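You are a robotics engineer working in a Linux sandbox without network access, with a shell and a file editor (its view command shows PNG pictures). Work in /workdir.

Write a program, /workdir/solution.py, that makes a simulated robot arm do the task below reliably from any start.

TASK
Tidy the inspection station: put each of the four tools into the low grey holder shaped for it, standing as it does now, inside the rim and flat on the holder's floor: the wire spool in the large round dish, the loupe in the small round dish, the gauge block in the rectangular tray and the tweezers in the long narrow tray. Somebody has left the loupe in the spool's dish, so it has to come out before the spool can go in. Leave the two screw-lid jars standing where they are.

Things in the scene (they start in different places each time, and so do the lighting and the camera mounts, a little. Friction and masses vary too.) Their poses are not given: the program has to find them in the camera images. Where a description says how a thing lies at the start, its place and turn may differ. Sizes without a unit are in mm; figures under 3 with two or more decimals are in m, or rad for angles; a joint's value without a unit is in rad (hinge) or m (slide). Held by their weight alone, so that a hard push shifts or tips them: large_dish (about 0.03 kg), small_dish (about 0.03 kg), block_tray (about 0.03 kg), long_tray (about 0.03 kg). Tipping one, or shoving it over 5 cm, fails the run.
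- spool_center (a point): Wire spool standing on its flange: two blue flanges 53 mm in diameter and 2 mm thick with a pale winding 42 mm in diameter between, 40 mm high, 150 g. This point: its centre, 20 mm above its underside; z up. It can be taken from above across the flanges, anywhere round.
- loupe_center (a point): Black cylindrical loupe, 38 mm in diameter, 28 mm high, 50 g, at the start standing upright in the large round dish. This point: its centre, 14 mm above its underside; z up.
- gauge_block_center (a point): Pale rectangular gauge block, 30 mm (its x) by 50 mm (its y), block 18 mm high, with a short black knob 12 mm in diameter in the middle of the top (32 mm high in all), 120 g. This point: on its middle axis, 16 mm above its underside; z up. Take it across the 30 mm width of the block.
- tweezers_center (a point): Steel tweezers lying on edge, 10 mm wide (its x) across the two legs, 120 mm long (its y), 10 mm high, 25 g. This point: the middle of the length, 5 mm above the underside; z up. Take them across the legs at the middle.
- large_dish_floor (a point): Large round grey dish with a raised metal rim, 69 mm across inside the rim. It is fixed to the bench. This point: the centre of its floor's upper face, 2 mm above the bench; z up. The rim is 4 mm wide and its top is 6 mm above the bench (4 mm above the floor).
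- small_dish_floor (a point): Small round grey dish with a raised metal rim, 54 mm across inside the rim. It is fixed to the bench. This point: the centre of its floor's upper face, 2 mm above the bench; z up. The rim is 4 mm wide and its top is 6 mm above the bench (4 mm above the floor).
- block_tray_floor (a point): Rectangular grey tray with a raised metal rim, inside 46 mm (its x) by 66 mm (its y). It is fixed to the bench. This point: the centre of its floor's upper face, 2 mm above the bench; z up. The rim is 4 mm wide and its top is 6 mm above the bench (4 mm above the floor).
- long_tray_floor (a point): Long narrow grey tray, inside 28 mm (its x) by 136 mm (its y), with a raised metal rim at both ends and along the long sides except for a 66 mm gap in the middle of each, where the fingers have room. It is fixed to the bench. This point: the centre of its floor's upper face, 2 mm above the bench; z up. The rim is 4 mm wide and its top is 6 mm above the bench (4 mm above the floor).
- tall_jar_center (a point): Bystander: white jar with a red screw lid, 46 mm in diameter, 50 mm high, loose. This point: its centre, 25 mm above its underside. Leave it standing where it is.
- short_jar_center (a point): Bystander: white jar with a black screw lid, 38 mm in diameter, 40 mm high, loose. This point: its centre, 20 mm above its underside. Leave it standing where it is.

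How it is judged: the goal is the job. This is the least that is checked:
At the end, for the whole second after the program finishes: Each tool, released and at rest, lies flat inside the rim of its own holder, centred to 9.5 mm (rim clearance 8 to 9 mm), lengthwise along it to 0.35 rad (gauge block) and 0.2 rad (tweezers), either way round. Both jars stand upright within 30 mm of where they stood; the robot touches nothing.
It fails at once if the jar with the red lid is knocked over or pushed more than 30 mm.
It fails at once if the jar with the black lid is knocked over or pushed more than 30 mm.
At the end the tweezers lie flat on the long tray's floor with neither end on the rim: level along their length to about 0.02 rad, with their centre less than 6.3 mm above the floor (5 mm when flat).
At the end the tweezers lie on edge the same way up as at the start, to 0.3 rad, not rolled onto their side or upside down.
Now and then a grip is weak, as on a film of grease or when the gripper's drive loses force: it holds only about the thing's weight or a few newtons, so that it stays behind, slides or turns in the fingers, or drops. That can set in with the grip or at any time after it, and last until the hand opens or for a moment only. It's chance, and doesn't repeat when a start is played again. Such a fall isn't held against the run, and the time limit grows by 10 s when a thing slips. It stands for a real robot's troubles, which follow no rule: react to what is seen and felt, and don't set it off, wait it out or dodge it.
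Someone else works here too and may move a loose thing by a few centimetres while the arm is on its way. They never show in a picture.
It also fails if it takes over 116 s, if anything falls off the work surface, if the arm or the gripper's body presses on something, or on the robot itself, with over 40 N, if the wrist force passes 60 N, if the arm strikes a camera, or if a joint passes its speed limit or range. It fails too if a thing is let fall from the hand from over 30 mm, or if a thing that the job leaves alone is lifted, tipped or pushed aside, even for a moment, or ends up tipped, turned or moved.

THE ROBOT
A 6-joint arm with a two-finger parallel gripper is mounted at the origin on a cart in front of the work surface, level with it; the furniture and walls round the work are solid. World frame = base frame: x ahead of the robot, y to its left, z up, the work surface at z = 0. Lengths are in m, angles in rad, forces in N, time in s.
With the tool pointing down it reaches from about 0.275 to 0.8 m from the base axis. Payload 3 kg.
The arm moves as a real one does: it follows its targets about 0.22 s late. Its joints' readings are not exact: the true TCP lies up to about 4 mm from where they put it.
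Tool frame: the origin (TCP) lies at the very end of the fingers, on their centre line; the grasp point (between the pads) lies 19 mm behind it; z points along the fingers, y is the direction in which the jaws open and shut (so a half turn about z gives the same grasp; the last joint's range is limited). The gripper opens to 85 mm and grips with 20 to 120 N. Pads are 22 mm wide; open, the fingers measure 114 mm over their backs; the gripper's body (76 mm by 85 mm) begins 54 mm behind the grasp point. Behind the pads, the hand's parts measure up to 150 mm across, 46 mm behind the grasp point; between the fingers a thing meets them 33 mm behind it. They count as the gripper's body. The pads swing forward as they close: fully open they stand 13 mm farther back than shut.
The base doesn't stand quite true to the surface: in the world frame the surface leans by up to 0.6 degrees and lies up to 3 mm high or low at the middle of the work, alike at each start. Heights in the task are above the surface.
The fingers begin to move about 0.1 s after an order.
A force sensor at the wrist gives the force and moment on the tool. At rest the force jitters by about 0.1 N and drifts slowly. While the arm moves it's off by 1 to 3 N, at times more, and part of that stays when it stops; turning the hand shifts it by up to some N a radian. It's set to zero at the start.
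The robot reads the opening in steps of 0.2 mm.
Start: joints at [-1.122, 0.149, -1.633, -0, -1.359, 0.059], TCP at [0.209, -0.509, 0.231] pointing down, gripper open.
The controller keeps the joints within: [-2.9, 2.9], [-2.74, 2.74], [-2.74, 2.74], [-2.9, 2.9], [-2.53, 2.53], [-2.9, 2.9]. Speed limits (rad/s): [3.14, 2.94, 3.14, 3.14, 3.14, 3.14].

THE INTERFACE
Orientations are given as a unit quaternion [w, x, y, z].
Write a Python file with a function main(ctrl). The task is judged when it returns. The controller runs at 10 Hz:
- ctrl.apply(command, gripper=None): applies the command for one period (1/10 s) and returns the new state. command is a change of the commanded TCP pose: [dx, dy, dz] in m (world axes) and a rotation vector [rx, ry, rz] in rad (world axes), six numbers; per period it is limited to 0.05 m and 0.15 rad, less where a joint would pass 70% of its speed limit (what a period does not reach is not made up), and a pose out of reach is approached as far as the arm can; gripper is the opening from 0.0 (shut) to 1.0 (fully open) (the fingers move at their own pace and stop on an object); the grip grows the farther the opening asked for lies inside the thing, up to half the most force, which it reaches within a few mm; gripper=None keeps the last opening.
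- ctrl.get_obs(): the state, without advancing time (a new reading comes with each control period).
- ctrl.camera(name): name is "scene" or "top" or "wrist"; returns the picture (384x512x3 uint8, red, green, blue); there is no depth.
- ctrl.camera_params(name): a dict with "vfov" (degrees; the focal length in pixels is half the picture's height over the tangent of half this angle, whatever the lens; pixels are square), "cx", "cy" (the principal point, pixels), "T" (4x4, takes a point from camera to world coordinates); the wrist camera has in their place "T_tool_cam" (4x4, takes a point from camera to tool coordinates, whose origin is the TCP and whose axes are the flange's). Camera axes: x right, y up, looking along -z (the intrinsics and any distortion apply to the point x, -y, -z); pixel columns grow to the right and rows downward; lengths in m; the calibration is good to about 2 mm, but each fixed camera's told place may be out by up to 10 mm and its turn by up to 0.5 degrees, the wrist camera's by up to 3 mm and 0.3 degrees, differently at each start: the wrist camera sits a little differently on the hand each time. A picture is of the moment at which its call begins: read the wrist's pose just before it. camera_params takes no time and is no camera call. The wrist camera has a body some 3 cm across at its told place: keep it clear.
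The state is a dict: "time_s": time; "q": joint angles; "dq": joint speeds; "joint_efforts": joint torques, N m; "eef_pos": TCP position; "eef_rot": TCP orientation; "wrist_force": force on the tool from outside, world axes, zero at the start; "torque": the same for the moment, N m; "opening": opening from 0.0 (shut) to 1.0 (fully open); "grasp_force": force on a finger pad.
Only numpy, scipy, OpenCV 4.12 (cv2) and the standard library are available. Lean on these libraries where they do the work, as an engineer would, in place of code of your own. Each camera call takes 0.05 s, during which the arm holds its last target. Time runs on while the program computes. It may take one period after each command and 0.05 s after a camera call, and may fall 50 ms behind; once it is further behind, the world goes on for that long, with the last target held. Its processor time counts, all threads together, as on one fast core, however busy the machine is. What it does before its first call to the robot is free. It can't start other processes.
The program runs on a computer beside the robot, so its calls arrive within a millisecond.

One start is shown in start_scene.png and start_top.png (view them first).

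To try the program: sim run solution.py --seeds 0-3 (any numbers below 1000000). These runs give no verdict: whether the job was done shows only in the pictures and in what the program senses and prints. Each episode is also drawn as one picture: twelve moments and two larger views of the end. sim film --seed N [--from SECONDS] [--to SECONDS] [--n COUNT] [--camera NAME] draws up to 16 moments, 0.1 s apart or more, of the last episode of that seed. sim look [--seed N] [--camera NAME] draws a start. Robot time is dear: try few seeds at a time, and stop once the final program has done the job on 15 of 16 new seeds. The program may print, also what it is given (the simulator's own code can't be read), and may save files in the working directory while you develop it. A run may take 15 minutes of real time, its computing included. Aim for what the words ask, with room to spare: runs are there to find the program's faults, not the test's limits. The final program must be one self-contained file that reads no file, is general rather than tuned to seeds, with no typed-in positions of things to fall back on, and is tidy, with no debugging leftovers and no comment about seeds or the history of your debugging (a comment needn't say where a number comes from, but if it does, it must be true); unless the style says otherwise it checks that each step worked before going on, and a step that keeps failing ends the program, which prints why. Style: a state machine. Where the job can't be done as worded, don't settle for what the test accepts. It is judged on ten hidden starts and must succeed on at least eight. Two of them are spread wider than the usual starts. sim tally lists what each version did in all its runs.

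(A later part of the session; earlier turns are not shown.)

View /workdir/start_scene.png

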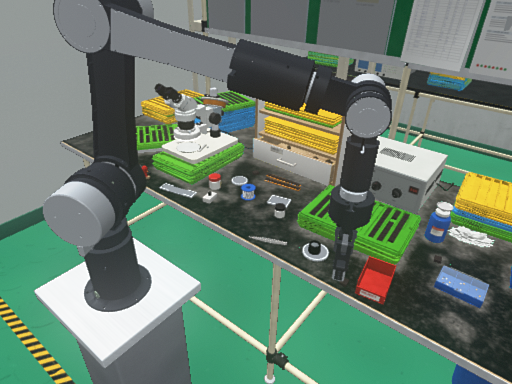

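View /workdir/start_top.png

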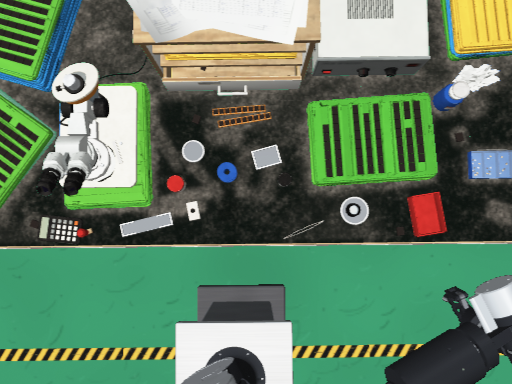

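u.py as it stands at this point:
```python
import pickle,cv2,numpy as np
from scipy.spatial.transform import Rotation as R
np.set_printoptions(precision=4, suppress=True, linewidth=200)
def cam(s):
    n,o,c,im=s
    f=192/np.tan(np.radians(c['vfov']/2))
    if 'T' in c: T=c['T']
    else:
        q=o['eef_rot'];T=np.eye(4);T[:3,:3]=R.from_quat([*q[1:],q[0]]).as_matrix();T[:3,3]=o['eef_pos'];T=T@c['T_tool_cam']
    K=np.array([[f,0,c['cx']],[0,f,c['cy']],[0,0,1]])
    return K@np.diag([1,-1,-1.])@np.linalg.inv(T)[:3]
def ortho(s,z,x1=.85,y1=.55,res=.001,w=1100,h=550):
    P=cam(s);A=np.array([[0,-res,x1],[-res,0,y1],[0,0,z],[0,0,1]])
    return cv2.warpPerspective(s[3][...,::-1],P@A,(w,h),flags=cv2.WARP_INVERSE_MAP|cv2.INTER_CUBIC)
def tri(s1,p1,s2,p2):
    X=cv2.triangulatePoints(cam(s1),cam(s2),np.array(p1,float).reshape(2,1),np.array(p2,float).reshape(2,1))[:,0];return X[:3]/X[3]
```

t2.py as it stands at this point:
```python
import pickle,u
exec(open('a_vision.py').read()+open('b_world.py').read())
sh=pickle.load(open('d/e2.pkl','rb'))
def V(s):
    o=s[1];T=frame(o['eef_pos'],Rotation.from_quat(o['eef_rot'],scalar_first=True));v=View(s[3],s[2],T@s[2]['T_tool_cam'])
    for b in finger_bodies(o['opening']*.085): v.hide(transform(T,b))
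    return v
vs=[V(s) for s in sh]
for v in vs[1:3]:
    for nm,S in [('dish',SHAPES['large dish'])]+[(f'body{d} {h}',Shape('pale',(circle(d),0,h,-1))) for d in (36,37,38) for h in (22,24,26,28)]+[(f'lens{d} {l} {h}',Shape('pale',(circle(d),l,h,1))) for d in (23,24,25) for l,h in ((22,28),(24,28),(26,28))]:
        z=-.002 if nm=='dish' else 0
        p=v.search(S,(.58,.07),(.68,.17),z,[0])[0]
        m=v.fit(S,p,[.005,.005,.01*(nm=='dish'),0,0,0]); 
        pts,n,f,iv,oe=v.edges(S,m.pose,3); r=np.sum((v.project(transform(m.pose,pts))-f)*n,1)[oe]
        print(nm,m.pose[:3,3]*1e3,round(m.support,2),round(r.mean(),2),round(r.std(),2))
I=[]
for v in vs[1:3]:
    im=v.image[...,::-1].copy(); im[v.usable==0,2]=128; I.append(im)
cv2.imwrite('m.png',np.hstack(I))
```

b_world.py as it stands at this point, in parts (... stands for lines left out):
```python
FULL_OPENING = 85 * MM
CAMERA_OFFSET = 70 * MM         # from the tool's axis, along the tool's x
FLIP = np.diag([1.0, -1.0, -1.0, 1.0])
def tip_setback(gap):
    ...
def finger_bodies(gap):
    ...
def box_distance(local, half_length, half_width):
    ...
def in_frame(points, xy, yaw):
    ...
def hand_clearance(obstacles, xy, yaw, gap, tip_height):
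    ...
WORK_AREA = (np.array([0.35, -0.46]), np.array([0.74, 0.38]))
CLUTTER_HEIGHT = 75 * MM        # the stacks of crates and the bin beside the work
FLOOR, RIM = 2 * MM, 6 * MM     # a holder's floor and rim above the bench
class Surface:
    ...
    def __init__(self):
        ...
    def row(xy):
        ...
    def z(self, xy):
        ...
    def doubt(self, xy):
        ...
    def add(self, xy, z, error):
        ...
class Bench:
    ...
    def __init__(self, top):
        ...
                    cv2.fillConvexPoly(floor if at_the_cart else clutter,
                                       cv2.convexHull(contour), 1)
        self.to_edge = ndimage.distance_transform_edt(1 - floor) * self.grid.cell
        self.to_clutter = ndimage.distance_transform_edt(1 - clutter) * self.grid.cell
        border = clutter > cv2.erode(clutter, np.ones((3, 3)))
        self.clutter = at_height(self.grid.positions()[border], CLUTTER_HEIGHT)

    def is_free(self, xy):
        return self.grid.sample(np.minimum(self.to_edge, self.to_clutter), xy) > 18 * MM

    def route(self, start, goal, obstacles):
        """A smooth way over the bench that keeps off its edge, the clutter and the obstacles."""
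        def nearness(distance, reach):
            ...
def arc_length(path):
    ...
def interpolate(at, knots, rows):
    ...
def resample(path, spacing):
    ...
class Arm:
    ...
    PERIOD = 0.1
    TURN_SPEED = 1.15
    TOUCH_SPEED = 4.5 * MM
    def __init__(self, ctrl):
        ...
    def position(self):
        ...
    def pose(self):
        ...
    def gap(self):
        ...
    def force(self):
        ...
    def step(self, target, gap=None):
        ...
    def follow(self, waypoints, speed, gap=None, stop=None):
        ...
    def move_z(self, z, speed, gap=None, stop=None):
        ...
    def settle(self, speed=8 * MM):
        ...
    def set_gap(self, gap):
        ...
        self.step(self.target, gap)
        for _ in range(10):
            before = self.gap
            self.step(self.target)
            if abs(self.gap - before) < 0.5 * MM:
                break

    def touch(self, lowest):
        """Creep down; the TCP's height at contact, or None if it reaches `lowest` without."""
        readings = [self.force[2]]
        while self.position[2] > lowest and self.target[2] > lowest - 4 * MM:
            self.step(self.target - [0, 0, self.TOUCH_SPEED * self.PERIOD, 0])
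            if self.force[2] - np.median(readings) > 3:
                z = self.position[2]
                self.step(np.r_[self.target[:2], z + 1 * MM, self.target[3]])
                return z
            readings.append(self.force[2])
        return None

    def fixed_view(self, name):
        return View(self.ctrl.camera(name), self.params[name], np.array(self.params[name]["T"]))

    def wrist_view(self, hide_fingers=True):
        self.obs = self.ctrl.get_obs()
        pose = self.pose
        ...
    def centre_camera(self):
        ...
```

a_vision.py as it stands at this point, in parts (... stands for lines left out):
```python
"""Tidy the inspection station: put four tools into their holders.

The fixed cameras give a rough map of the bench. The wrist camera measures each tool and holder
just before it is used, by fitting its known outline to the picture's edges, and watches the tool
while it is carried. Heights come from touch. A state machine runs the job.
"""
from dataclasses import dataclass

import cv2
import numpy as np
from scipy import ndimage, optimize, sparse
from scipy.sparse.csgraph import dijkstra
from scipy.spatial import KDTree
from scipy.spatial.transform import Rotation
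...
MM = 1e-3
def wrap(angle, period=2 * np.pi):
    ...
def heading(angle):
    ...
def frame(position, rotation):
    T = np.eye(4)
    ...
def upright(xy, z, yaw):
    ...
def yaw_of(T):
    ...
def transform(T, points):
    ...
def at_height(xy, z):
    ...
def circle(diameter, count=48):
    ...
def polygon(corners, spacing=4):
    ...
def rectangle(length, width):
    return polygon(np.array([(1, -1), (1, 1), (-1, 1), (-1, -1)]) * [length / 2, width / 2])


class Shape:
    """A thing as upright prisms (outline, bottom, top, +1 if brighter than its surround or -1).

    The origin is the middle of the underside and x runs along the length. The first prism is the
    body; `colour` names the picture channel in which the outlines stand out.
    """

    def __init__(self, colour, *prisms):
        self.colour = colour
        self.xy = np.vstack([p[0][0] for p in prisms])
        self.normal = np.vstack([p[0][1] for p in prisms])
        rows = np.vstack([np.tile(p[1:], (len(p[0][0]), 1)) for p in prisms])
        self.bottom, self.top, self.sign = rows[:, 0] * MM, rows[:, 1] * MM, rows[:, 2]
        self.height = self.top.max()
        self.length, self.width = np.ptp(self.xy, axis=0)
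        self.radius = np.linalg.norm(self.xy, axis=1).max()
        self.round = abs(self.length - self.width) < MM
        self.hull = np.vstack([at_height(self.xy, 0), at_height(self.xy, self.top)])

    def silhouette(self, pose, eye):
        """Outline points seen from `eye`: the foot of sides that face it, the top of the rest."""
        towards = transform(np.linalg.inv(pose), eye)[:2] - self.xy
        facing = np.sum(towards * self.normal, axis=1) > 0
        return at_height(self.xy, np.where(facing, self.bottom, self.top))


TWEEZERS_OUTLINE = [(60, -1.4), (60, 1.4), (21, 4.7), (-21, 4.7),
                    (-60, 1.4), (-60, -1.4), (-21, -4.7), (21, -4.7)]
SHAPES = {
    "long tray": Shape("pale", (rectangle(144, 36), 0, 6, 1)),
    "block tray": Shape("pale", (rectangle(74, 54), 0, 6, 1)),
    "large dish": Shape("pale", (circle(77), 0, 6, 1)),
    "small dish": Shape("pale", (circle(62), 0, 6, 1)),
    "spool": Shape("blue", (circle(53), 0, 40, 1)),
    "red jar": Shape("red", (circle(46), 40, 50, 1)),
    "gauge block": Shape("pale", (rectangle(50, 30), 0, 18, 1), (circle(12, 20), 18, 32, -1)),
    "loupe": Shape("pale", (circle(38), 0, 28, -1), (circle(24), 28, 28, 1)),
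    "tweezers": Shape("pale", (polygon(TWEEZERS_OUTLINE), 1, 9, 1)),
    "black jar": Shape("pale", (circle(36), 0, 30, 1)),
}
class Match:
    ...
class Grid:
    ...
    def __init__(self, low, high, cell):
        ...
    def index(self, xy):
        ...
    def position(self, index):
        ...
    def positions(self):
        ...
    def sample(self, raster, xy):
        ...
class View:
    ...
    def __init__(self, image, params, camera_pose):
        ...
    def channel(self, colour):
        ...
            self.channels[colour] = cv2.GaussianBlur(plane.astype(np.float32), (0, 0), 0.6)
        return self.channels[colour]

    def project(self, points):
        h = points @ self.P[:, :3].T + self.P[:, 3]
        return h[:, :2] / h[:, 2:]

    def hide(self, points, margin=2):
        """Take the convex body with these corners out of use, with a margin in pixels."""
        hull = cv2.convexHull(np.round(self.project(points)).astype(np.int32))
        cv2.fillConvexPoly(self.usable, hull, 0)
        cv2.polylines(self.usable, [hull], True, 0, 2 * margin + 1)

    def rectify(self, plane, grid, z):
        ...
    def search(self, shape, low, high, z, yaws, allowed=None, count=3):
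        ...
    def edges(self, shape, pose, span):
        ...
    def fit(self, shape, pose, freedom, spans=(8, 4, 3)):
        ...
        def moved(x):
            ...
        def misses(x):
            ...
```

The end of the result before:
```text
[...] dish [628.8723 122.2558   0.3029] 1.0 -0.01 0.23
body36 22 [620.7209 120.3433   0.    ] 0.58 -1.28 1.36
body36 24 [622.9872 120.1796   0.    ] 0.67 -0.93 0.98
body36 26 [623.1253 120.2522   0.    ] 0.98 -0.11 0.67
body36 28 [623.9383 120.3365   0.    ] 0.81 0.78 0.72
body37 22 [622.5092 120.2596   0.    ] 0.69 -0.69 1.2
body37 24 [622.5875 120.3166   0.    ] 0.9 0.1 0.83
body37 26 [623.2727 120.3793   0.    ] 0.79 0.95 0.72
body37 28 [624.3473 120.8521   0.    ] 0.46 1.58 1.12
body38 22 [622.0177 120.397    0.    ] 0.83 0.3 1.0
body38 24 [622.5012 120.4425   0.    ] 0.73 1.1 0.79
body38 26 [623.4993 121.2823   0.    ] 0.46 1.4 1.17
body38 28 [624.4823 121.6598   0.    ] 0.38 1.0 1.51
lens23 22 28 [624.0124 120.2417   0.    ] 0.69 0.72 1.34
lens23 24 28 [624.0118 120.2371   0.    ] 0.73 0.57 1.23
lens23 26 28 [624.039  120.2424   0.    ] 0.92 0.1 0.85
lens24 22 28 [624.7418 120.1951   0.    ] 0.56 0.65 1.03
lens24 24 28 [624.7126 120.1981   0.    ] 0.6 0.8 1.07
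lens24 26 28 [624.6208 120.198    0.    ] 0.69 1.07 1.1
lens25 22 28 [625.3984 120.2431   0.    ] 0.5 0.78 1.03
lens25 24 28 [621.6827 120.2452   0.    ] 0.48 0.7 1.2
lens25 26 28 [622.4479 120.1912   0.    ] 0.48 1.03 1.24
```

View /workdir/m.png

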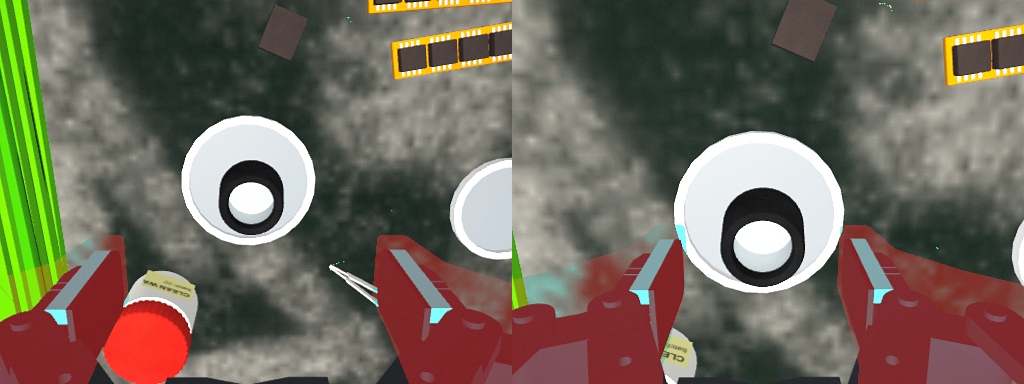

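```bash
cd /workdir; sed -i 's/(circle(38), 0, 28, -1), (circle(24), 28, 28, 1)/(circle(36.5), 0, 26.5, -1), (circle(23.5), 28, 28, 1)/' a_vision.py
python3 - <<'E'
s=open('b_world.py').read()
s=s.replace('''    def fixed_view(''','''    def ease_up(self, z):
        """Rise a few millimetres; aiming high at first breaks the joints' stiction."""
        xy, yaw = self.target[:2], self.target[3]
        for _ in range(12):
            if self.position[2] > z - 1.2 * MM:
                break
            self.step(np.r_[xy, z + 3 * MM, yaw])
        self.step(np.r_[xy, z, yaw])

    def fixed_view(''')
s=s.replace("def touch(self, lowest):","def touch(self, lowest, force=3):").replace("np.median(readings) > 3","np.median(readings) > force")
open('b_world.py','w').write(s)
E
cat > c_job.py <<'E'


# ---------------------------------------------------------------- the job

@dataclass(frozen=True)
class Tool:
    holder: str
    width: float        # across the grip
    spare: float        # extra opening of the fingers on the way down
    tip_height: float   # fingertips above the underside


TOOLS = {
    "gauge block": Tool("block tray", 30 * MM, 18 * MM, 7 * MM),
    "loupe": Tool("small dish", 37 * MM, 18 * MM, 9 * MM),
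    "spool": Tool("large dish", 53 * MM, 16 * MM, 10 * MM),
    "tweezers": Tool("long tray", 10 * MM, 13 * MM, 1.8 * MM),
}
HOLDERS = [tool.holder for tool in TOOLS.values()]
RIM_WIDTH = 4 * MM
LOOK_HEIGHT = 0.095
CARRY_HEIGHTS = np.array([20, 31, 43, 53, 63, 88]) * MM     # of the tool's underside
TRAVEL_SPEED, CARRY_SPEED, VERTICAL_SPEED = 0.33, 0.22, 0.13
WRIST_RANGE = 2.6               # the last joint, with a margin
MAX_ATTEMPTS = 5


class Failure(Exception):
    pass


def outside_by(name, pose, points):
    """How far points lie outside a thing's outline, negative inside."""
    shape, local = SHAPES[name], in_frame(points, pose[:2, 3], yaw_of(pose))
    if shape.round:
        return np.linalg.norm(local, axis=1) - shape.radius
    return box_distance(local, shape.length / 2, shape.width / 2)


def all_yaws(shape):
    return [0.0] if shape.round else np.arange(0, np.pi, 0.09)


class Job:
    """Each state is a method that returns the next state, or None when all is done."""

    def __init__(self, ctrl):
        self.arm = Arm(ctrl)
        self.surface = Surface()
        self.bench = None
        self.poses = {}             # last known pose of every thing
        self.seated = set()         # tools seen lying in their holders
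        self.attempts = dict.fromkeys(TOOLS, 0)
        self.name = None            # the tool being dealt with
        self.grasp_yaw = self.release_yaw = None
        self.held = None            # its pose in the hand's frame as gripped ...
        self.held_now = None        # ... and as last seen
        self.held_gap = None
        self.slipped = False
        self.place = None           # pose in which it is to be set down

    def run(self):
        state = self.survey
        while state:
            state = state()

    # ---- what is known

    @property
    def tool(self):
        return TOOLS[self.name]

    def xy(self, name):
        return self.poses[name][:2, 3]

    def outline(self, name, pose=None):
        """A thing's outline on the bench, with its height."""
        shape = SHAPES[name]
        points = transform(self.poses[name] if pose is None else pose, at_height(shape.xy, 0))
        if name == "black jar":     # seen from afar only, and its lid is not part of the shape
            return at_height(self.xy(name) + circle(48)[0], 40 * MM)
        return at_height(points[:, :2], shape.height)

    def obstacles(self):
        """Everything on the bench but the present tool."""
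        return np.vstack([self.outline(name) for name in self.poses if name != self.name])

    def overlaps(self, name, other):
        return outside_by(other, self.poses[other], self.outline(name)).min() < 0

    def lies_in(self, name, holder, spare=0.0):
        return outside_by(holder, self.poses[holder], self.outline(name)).max() < -RIM_WIDTH - spare

    def is_seated(self, name):
        holder = TOOLS[name].holder
        return (self.lies_in(name, holder, 1.5 * MM)
                and np.linalg.norm(self.xy(name) - self.xy(holder)) < 6.5 * MM)

    def base_height(self, name):
        on_holder = name in TOOLS and any(self.overlaps(name, holder) for holder in HOLDERS)
        return self.surface.z(self.xy(name)) + FLOOR * on_holder

    # ---- seeing

    def find(self, view, name, reach, turn=0.3, enough=0.7, rigid=False):
        """Measure a thing near its last known pose; True, and the pose kept, if it is seen."""
        shape, xy, yaw = SHAPES[name], self.xy(name), yaw_of(self.poses[name])
        yaws = [yaw] if shape.round else yaw + np.arange(-turn, turn + 0.01, 0.06)
        freedom = [5 * MM, 5 * MM, 0 if rigid else 2 * MM, 0, 0, 0 if shape.round else 0.1]
        best = None
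        for pose in view.search(shape, xy - reach, xy + reach, self.base_height(name), yaws):
            match = view.fit(shape, pose, freedom)
            if match.visible > 0.2 and match.support > (best.support + 0.05 if best else enough):
                best = match
                if best.support > 0.9:
                    break
        if best:
            self.poses[name] = best.pose
        return best is not None

    def find_anywhere(self, top, name):
        shape = SHAPES[name]
        pose = top.search(shape, *WORK_AREA, 0, all_yaws(shape), self.bench.is_free, count=1)[0]
        match = top.fit(shape, pose, [5 * MM, 5 * MM, 0, 0, 0, 0 if shape.round else 0.1], (2, 2))
        if match.support < 0.55:
            raise Failure(f"the top camera does not see the {name} standing on the bench")
        self.poses[name] = match.pose

    def find_black_jar(self, scene):
        """Its lid hides it from above; from the side its body is the one pale thing left over."""
        spool, xy = SHAPES["spool"], self.xy("spool")
        seen = scene.fit(spool, scene.search(spool, xy - 0.05, xy + 0.05, 0, [0])[0],
                         [0.01, 0.01, 0, 0, 0, 0], (2, 2)).pose
        shift = np.diff(scene.project(np.array([self.poses["spool"][:3, 3], seen[:3, 3]])), axis=0)
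        scene.P[:2] += shift.T * scene.P[2]
        for name, pose in self.poses.items():
            scene.hide(transform(pose, SHAPES[name].hull), margin=1)
        jar, (low, high) = SHAPES["black jar"], WORK_AREA
        strips = np.linspace(low[1], high[1], 5)
        matches = [scene.fit(jar, pose, [5 * MM, 5 * MM, 0, 0, 0, 0], (2, 2))
                   for a, b in zip(strips, strips[1:])
                   for pose in scene.search(jar, (low[0], a), (high[0], b), 0, [0],
                                            self.bench.is_free, count=2)]

        def paleness(match):
            body = transform(match.pose, at_height(circle(20, 8)[0], 12 * MM))
            col, row = np.round(scene.project(body)).astype(int).T
            return np.mean(scene.channel("pale")[row, col] * scene.usable[row, col])

        self.poses["black jar"] = max(matches, key=lambda m: m.support * paleness(m)).pose

    def align_top_camera(self):
        """Shift the top camera's map to agree with one high picture from the wrist."""
        middle = np.mean([self.xy(name) for name in self.poses], axis=0)
        self.arm.follow([[middle[0], min(middle[1], 0.0), 0.28, 0]], TRAVEL_SPEED)
        self.arm.settle(20 * MM)
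        view, from_top, shifts = self.arm.wrist_view(), dict(self.poses), []
        for name in [*HOLDERS, "spool", "gauge block", "red jar"]:
            if view.shows(transform(from_top[name], SHAPES[name].hull)):
                if self.find(view, name, 30 * MM, turn=0.06, enough=0.8):
                    shifts.append(self.xy(name) - from_top[name][:2, 3])
        shift = np.clip(np.median(shifts, axis=0), -25 * MM, 25 * MM) if shifts else np.zeros(2)
        correction = upright(shift, 0, 0)
        for name, pose in from_top.items():
            if self.poses[name] is pose:
                self.poses[name] = correction @ pose
        self.arm.params["top"]["T"] = correction @ self.arm.params["top"]["T"]
        return correction

    def track_held(self, view):
        """Fit the tool in the hand; it can only slide and turn in the plane of the pads."""
        match = view.fit(SHAPES[self.name], self.arm.pose @ self.held_now,
                         [4 * MM, 0.5 * MM, 4 * MM, 0, 0.1, 0], spans=(8, 3))
        if match.support > 0.5:
            self.held_now = np.linalg.inv(self.arm.pose) @ match.pose
        return match

    def has_dropped(self):
        return self.arm.gap < self.held_gap - 4 * MM

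    def check_grip(self, view):
        hull = SHAPES[self.name].hull
        support = self.track_held(view).support
        moved = np.linalg.norm(transform(self.held_now, hull) - transform(self.held, hull), axis=1)
        self.slipped |= support < 0.3 or moved.max() > 6 * MM

    # ---- planning

    def yaw_options(self, name):
        """Hand yaws that suit a thing and keep the last joint within its range."""
        xy = self.xy(name)
        bearing = np.arctan2(xy[1], xy[0])
        if SHAPES[name].round:
            return bearing + np.arange(-2.1, 2.11, 0.15)
        turns = wrap(yaw_of(self.poses[name]) - bearing + np.array([0, np.pi]))
        return bearing + turns[np.abs(turns) < WRIST_RANGE]

    def yaw_cost(self, xy, yaw, obstacles):
        """Low where the fingers have room and the camera is not over the clutter."""
        room = hand_clearance(obstacles, xy, yaw, self.tool.width + self.tool.spare,
                              self.tool.tip_height)
        camera_room = self.bench.grid.sample(self.bench.to_clutter,
                                             xy + CAMERA_OFFSET * heading(yaw))[0]
        return 300 * max(0, 25 * MM - room) + 60 * max(0, 30 * MM - camera_room)

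    def plan_yaws(self):
        obstacles = np.vstack([self.obstacles(), self.bench.clutter])
        grasps, releases = self.yaw_options(self.name), self.yaw_options(self.tool.holder)
        at_grasp = [self.yaw_cost(self.xy(self.name), yaw, obstacles) for yaw in grasps]
        at_release = [self.yaw_cost(self.xy(self.tool.holder), yaw, obstacles) for yaw in releases]
        cost = (np.add.outer(at_grasp + 0.7 * np.abs(grasps - self.arm.target[3]), at_release)
                + np.abs(np.subtract.outer(grasps, releases)))
        i, j = np.unravel_index(np.argmin(cost), cost.shape)
        self.grasp_yaw, self.release_yaw = grasps[i], releases[j]

    def aligned(self, name, yaw):
        """The yaw nearest to the given one that is square to a thing."""
        return yaw if SHAPES[name].round else yaw + wrap(yaw_of(self.poses[name]) - yaw, np.pi)

    def room_to_carry(self, obstacles, xy, yaw, height):
        """Sideways room for the hand and the tool with its underside at this height."""
        tall = obstacles[obstacles[:, 2] + 9 * MM > height]
        return min(outside_by(self.name, upright(xy, 0, yaw), tall).min(initial=1.0),
                   hand_clearance(tall, xy, yaw, self.tool.width, height - 5 * MM))

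    def carry_path(self):
        """Waypoints to above the holder, no higher than the things beside the way require."""
        path = self.bench.route(self.arm.target[:2], self.xy(self.tool.holder), self.obstacles())
        s = arc_length(path)
        yaws = np.linspace(self.arm.target[3], self.release_yaw, len(path))
        obstacles = np.vstack([self.obstacles(), self.bench.clutter])
        needed = np.array([next((height for height in CARRY_HEIGHTS
                                 if self.room_to_carry(obstacles, xy, yaw, height) > 22 * MM),
                                CARRY_HEIGHTS[-1]) for xy, yaw in zip(path, yaws)])
        apart = np.maximum(np.abs(s - s[:, None]) - 20 * MM, 0)
        heights = np.max(needed - 0.5 * apart, axis=1)
        z = heights + [self.surface.z(xy) for xy in path] + self.held[2, 3]
        return np.column_stack([path, z, yaws])

    def over_bare_bench(self):
        xy, yaw = self.arm.target[:2], self.arm.target[3]
        ends = self.outline(self.name, upright(xy, 0, yaw))[:, :2]
        return (self.bench.is_free(ends).all()
                and self.room_to_carry(self.obstacles(), xy, yaw, 0) > 12 * MM)

    # ---- moving

    def travel(self, xy, yaw, height=LOOK_HEIGHT):
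        """Take the empty hand above a place, passing over everything low."""
        here = self.arm.target
        path = self.bench.route(here[:2], xy, np.empty((0, 3)))
        z = self.surface.z(xy) + height
        start = max(here[2], self.surface.z(here[:2]) + LOOK_HEIGHT)
        waypoints = np.column_stack([path, np.linspace([start, here[3]], [z, yaw], len(path))])
        self.arm.follow(waypoints, TRAVEL_SPEED, FULL_OPENING)
        self.arm.settle(15 * MM)

    def descend(self, xy, z, yaw, gap=None):
        """Go down; False, and back up, if the hand meets something or drops the tool."""
        start, unloaded = self.arm.target[2], self.arm.force[2]

        def blocked():
            return self.arm.force[2] - unloaded > 6

        if self.arm.follow([[*xy, z, yaw]], VERTICAL_SPEED, gap, blocked):
            self.arm.settle()
            if not blocked():
                return True
        self.arm.step(np.r_[self.arm.position + [0, 0, 10 * MM], self.arm.target[3]])
        self.arm.move_z(start, VERTICAL_SPEED)
        return False

    def rise(self):
        self.arm.move_z(self.surface.z(self.arm.target[:2]) + 0.06, VERTICAL_SPEED)

    def park(self):
        """Out of the top camera's way, between the cart and the bench."""
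        self.arm.move_z(self.surface.z(self.arm.target[:2]) + 0.12, VERTICAL_SPEED)
        self.travel(np.array([WORK_AREA[0][0], min(self.arm.target[1], 0.1)]), self.arm.target[3], 0.12)

    def count_attempt(self, why):
        self.attempts[self.name] += 1
        print(f"{self.arm.obs['time_s']:.1f} s: {self.name}: {why}")
        if self.attempts[self.name] >= MAX_ATTEMPTS:
            raise Failure(f"the {self.name} went wrong {MAX_ATTEMPTS} times, lastly: {why}")

    # ---- states

    def survey(self):
        top, scene = self.arm.fixed_view("top"), self.arm.fixed_view("scene")
        self.arm.centre_camera()
        self.bench = Bench(top)
        for name in [*HOLDERS, "spool", "red jar", "gauge block", "loupe"]:
            self.find_anywhere(top, name)
        for name, pose in self.poses.items():
            top.hide(transform(pose, SHAPES[name].hull), margin=1)
        self.find_anywhere(top, "tweezers")
        self.find_black_jar(scene)
        correction = self.align_top_camera()
        self.bench.shift(correction[:2, 3])
        return self.choose

    def choose(self):
        """Take the next tool whose holder is free."""
        for name, tool in TOOLS.items():
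            if name not in self.seated and not any(self.overlaps(other, tool.holder)
                                                   for other in TOOLS if other != name):
                self.name = name
                return self.locate
        if len(self.seated) < len(TOOLS):
            raise Failure("the remaining tools block one another's holders")
        return self.finish

    def locate(self):
        """Measure the tool from above, at the yaw at which it will be taken."""
        self.plan_yaws()
        self.travel(self.xy(self.name), self.grasp_yaw)
        view = self.arm.wrist_view()
        if not (self.find(view, self.name, 20 * MM, enough=0.8)
                or self.find(view, self.name, 75 * MM, turn=np.pi / 2, enough=0.55)):
            self.count_attempt("not where it was last seen")
            return self.search
        if np.linalg.norm(self.xy(self.name) - self.arm.target[:2]) > 20 * MM \
                or abs(self.aligned(self.name, self.grasp_yaw) - self.grasp_yaw) > 0.3:
            self.count_attempt("has moved")
            return self.locate
        if self.overlaps(self.name, self.tool.holder):
            self.find(view, self.tool.holder, 20 * MM, enough=0.6)
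            if self.is_seated(self.name):
                self.seated.add(self.name)
                return self.choose
        return self.grasp

    def search(self):
        self.park()
        top = self.arm.fixed_view("top")
        for name, pose in self.poses.items():
            if name != self.name and (name not in HOLDERS or self.name == "tweezers"):
                top.hide(transform(pose, SHAPES[name].hull), margin=1)
        self.find_anywhere(top, self.name)
        return self.locate

    def grasp(self):
        arm, name, tool = self.arm, self.name, self.tool
        gap = tool.width + tool.spare
        above = self.base_height(name) + max(SHAPES[name].height + 14 * MM, 35 * MM)
        xy = self.xy(name)
        clear = self.descend(xy, above, self.aligned(name, self.grasp_yaw), gap)
        if not (clear and self.find(arm.wrist_view(), name, 8 * MM, 0.06, enough=0.55, rigid=True)
                and np.linalg.norm(self.xy(name) - xy) < 5 * MM):
            self.count_attempt("not under the hand")
            return self.locate

        xy, yaw = self.xy(name), self.aligned(name, self.grasp_yaw)
        bench, doubt = self.surface.z(xy), self.surface.doubt(xy)
        base = self.base_height(name) - bench
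        holders = np.vstack([self.outline(holder) for holder in HOLDERS])
        near_rim = base > 0 or hand_clearance(holders, xy, yaw, gap, 0) < 4 * MM
        rim_margin = base + tool.tip_height - RIM * near_rim
        feel = rim_margin < 3 * doubt + 2 * MM
        tips = RIM * near_rim + 1.5 * MM + 2.5 * doubt if feel else base + tool.tip_height
        if not self.descend(xy, bench + tips - tip_setback(gap), yaw):
            self.count_attempt("the fingers met something")
            return self.locate
        if feel and near_rim:
            contact = arm.touch(bench + base + tool.tip_height - tip_setback(gap))
            if contact is not None:
                arm.ease_up(contact + 1.5 * MM + tip_setback(gap) - tip_setback(tool.width))
        elif feel:
            contact = arm.touch(bench - 4 * doubt - 2 * MM - tip_setback(gap))
            if contact is None:
                self.count_attempt("the fingers did not find the bench")
                return self.let_go
            self.surface.add(xy, contact + tip_setback(gap), 0.4 * MM)
            arm.ease_up(contact + tip_setback(gap) + tool.tip_height - tip_setback(tool.width))

        arm.set_gap(tool.width - 8 * MM)
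        if abs(arm.gap - tool.width) > 4 * MM:
            self.count_attempt(f"the fingers closed to {arm.gap / MM:.0f} mm")
            return self.let_go
        standing = upright(arm.position[:2], self.base_height(name), yaw_of(arm.pose))
        view = arm.wrist_view()
        match = view.fit(SHAPES[name], standing, [3 * MM, 2 * MM, 0, 0, 0, 0])
        self.held = np.linalg.inv(arm.pose) @ (match.pose if match.support > 0.5 else standing)
        self.held_now, self.held_gap, self.slipped = self.held, arm.gap, False
        return self.carry

    def carry(self):
        arm, ticks = self.arm, itertools.count()

        def trouble():
            if next(ticks) % 2:
                self.check_grip(arm.wrist_view())
            return self.has_dropped() or self.slipped and self.over_bare_bench()

        path = self.carry_path()
        if arm.move_z(path[0, 2], VERTICAL_SPEED, stop=trouble):
            if arm.follow(path, CARRY_SPEED, stop=trouble):
                return self.aim
        if self.has_dropped():
            return self.dropped
        self.place = upright(arm.target[:2], self.surface.z(arm.target[:2]), arm.target[3])
        return self.set_down

    def aim(self):
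        """Measure the holder past the tool in the hand."""
        arm, holder = self.arm, self.tool.holder
        arm.settle(15 * MM)
        view = arm.wrist_view()
        self.check_grip(view)
        if self.has_dropped():
            return self.dropped
        view.hide(transform(arm.pose @ self.held_now, SHAPES[self.name].hull), margin=4)
        if not (self.find(view, holder, 15 * MM, 0.12, enough=0.8, rigid=True)
                or self.find(view, holder, 60 * MM, 0.6, enough=0.6, rigid=True)):
            raise Failure(f"the {holder} is not where it was")
        if np.linalg.norm(self.xy(holder) - arm.target[:2]) > 15 * MM:
            self.count_attempt(f"the {holder} has moved")
            self.release_yaw = self.aligned(holder, self.release_yaw)
            return self.carry
        xy = self.xy(holder)
        self.place = upright(xy, self.surface.z(xy) + FLOOR, self.aligned(holder, self.release_yaw))
        return self.set_down

    def set_down(self):
        arm = self.arm
        yaw, level = yaw_of(self.place), self.place[2, 3]
        hand = upright((0, 0), 0, yaw) @ FLIP
        xy = self.place[:2, 3] - (hand @ self.held_now)[:2, 3]
        doubt = self.surface.doubt(xy)
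        resting = level + self.held[2, 3]
        hanging = transform(self.held_now, SHAPES[self.name].hull)[:, 2].max()
        start = max(resting, level + hanging) + 2 * MM + 2.5 * doubt + 4 * MM * self.slipped
        arm.follow([[*xy, arm.target[2], yaw]], CARRY_SPEED)
        if self.descend(xy, min(start, arm.target[2]), yaw) or not self.has_dropped():
            contact = arm.touch(resting - 3 * doubt - 2 * MM, 8 if self.slipped else 3)
            if contact is not None and not self.slipped and abs(contact - resting) < 3 * doubt + MM:
                self.surface.add(xy, self.surface.z(xy) + contact - resting, 1.0 * MM)
        self.poses[self.name] = self.place
        if self.slipped:
            self.count_attempt("slipped in the fingers")
        return self.let_go

    def dropped(self):
        self.poses[self.name] = upright(self.arm.position[:2], 0, yaw_of(self.arm.pose))
        self.count_attempt("fell from the fingers")
        return self.let_go

    def let_go(self):
        self.arm.set_gap(self.tool.width + self.tool.spare)
        self.rise()
        return self.verify

    def verify(self):
        arm = self.arm
        self.travel(arm.target[:2], arm.target[3])
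        view = arm.wrist_view()
        seen = self.find(view, self.name, 12 * MM, 0.12, enough=0.6)
        if seen and self.overlaps(self.name, self.tool.holder):
            if self.find(view, self.tool.holder, 12 * MM, 0.12, enough=0.6) and self.is_seated(self.name):
                self.seated.add(self.name)
                return self.choose
            self.count_attempt("does not lie well in its holder")
        return self.locate

    def finish(self):
        print(f"{self.arm.obs['time_s']:.1f} s: all four tools lie in their holders")
        return None


def main(ctrl):
    try:
        Job(ctrl).run()
    except Failure as failure:
        print(f"Stopped: {failure}.")
E
python3 - <<'E'
s=open('a_vision.py').read()
s=s.replace("from dataclasses","import itertools\nfrom dataclasses")
s=s.replace('''    def hide(self''','''    def shows(self, points):
        """Whether most of these points fall on usable pixels."""
        pixels = self.project(points).astype(np.float32)[None]
        return cv2.remap(self.usable, pixels, None, cv2.INTER_NEAREST).mean() > 0.7

    def hide(self''')
s=s.replace('"red jar": Shape("red", (circle(46), 40, 50, 1)),','"red jar": Shape("red", (circle(46), 40, 50, 1)),')
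open('a_vision.py','w').write(s)
s=open('b_world.py').read()
s=s.replace('''    def is_free(''','''    def shift(self, offset):
        self.grid.low += offset
        self.clutter[:, :2] += offset

    def is_free(''')
open('b_world.py','w').write(s)
E
cat > t3.py <<'E'
import u,time,pickle
exec(open('a_vision.py').read()+open('b_world.py').read()+open('c_job.py').read())
log,sh=pickle.load(open('d/e1.pkl','rb'))
def draw(im,v,shape,pose,k,col=(0,0,255),off=(0,0)):
    for p in v.project(transform(pose,shape.silhouette(pose,v.eye)))[::2]: cv2.circle(im,tuple(int(x) for x in ((p+.5-off)*k)),1,col,-1)
def reg(c,s,i):
    im=cv2.imread(f'L/{c}_{s}.png')
    sift=cv2.SIFT_create();k1,d1=sift.detectAndCompute(cv2.imread(f'L/{c}_0.png'),None);k2,d2=sift.detectAndCompute(im,None)
    m=[a for a,b in cv2.BFMatcher().knnMatch(d1,d2,k=2) if a.distance<.7*b.distance]
    A,_=cv2.estimateAffinePartial2D(np.float32([k1[a.queryIdx].pt for a in m]),np.float32([k2[a.trainIdx].pt for a in m]))
    v=View(im[...,::-1].copy(),sh[i][2],sh[i][2]['T']); v.P=np.vstack([A,[0,0,1]])@v.P
    return im,v
out=[];out2=[]
for s in range(48):
    im,top=reg('top',s,0)
    j=Job.__new__(Job);j.poses={};t=time.time();j.bench=Bench(top);j.name='spool'
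    for name in [*HOLDERS, "spool", "red jar", "gauge block", "loupe"]: j.find_anywhere(top,name)
    for name, pose in j.poses.items(): top.hide(transform(pose, SHAPES[name].hull), margin=1)
    j.find_anywhere(top,'tweezers')
    if s<24:
        im2,sc=reg('scene',s,1); j.find_black_jar(sc)
        big=cv2.resize(im2[140:290,130:370],None,fx=1.7,fy=1.7); draw(big,sc,SHAPES['black jar'],j.poses['black jar'],1.7,off=(130,140));out2.append(big)
    big=cv2.resize(im[90:265,100:440],None,fx=1.2,fy=1.2)
    for n in j.poses: draw(big,top,SHAPES[n],j.poses[n],1.2,off=(100,90))
    t=time.time();p=j.bench.route(j.xy('spool'),j.xy('large dish'),j.obstacles());t=time.time()-t
    cv2.polylines(big,[((top.project(at_height(p,0))-(100,90))*1.2).astype(np.int32)],False,(0,255,255))
    for q in (top.project(j.bench.clutter*[1,1,0])-(100,90))*1.2: cv2.circle(big,tuple(q.astype(int).tolist()),1,(255,0,255))
    out.append(big)
print(t)
cv2.imwrite('m.png',np.vstack([np.hstack(out[i:i+5]) for i in range(0,45,5)]))
cv2.imwrite('m2.png',np.vstack([np.hstack(out2[i:i+4]) for i in range(0,24,4)]))
E
python3 t3.py
```

View /workdir/m.png

View /workdir/m2.png

```text
0.008507966995239258
```

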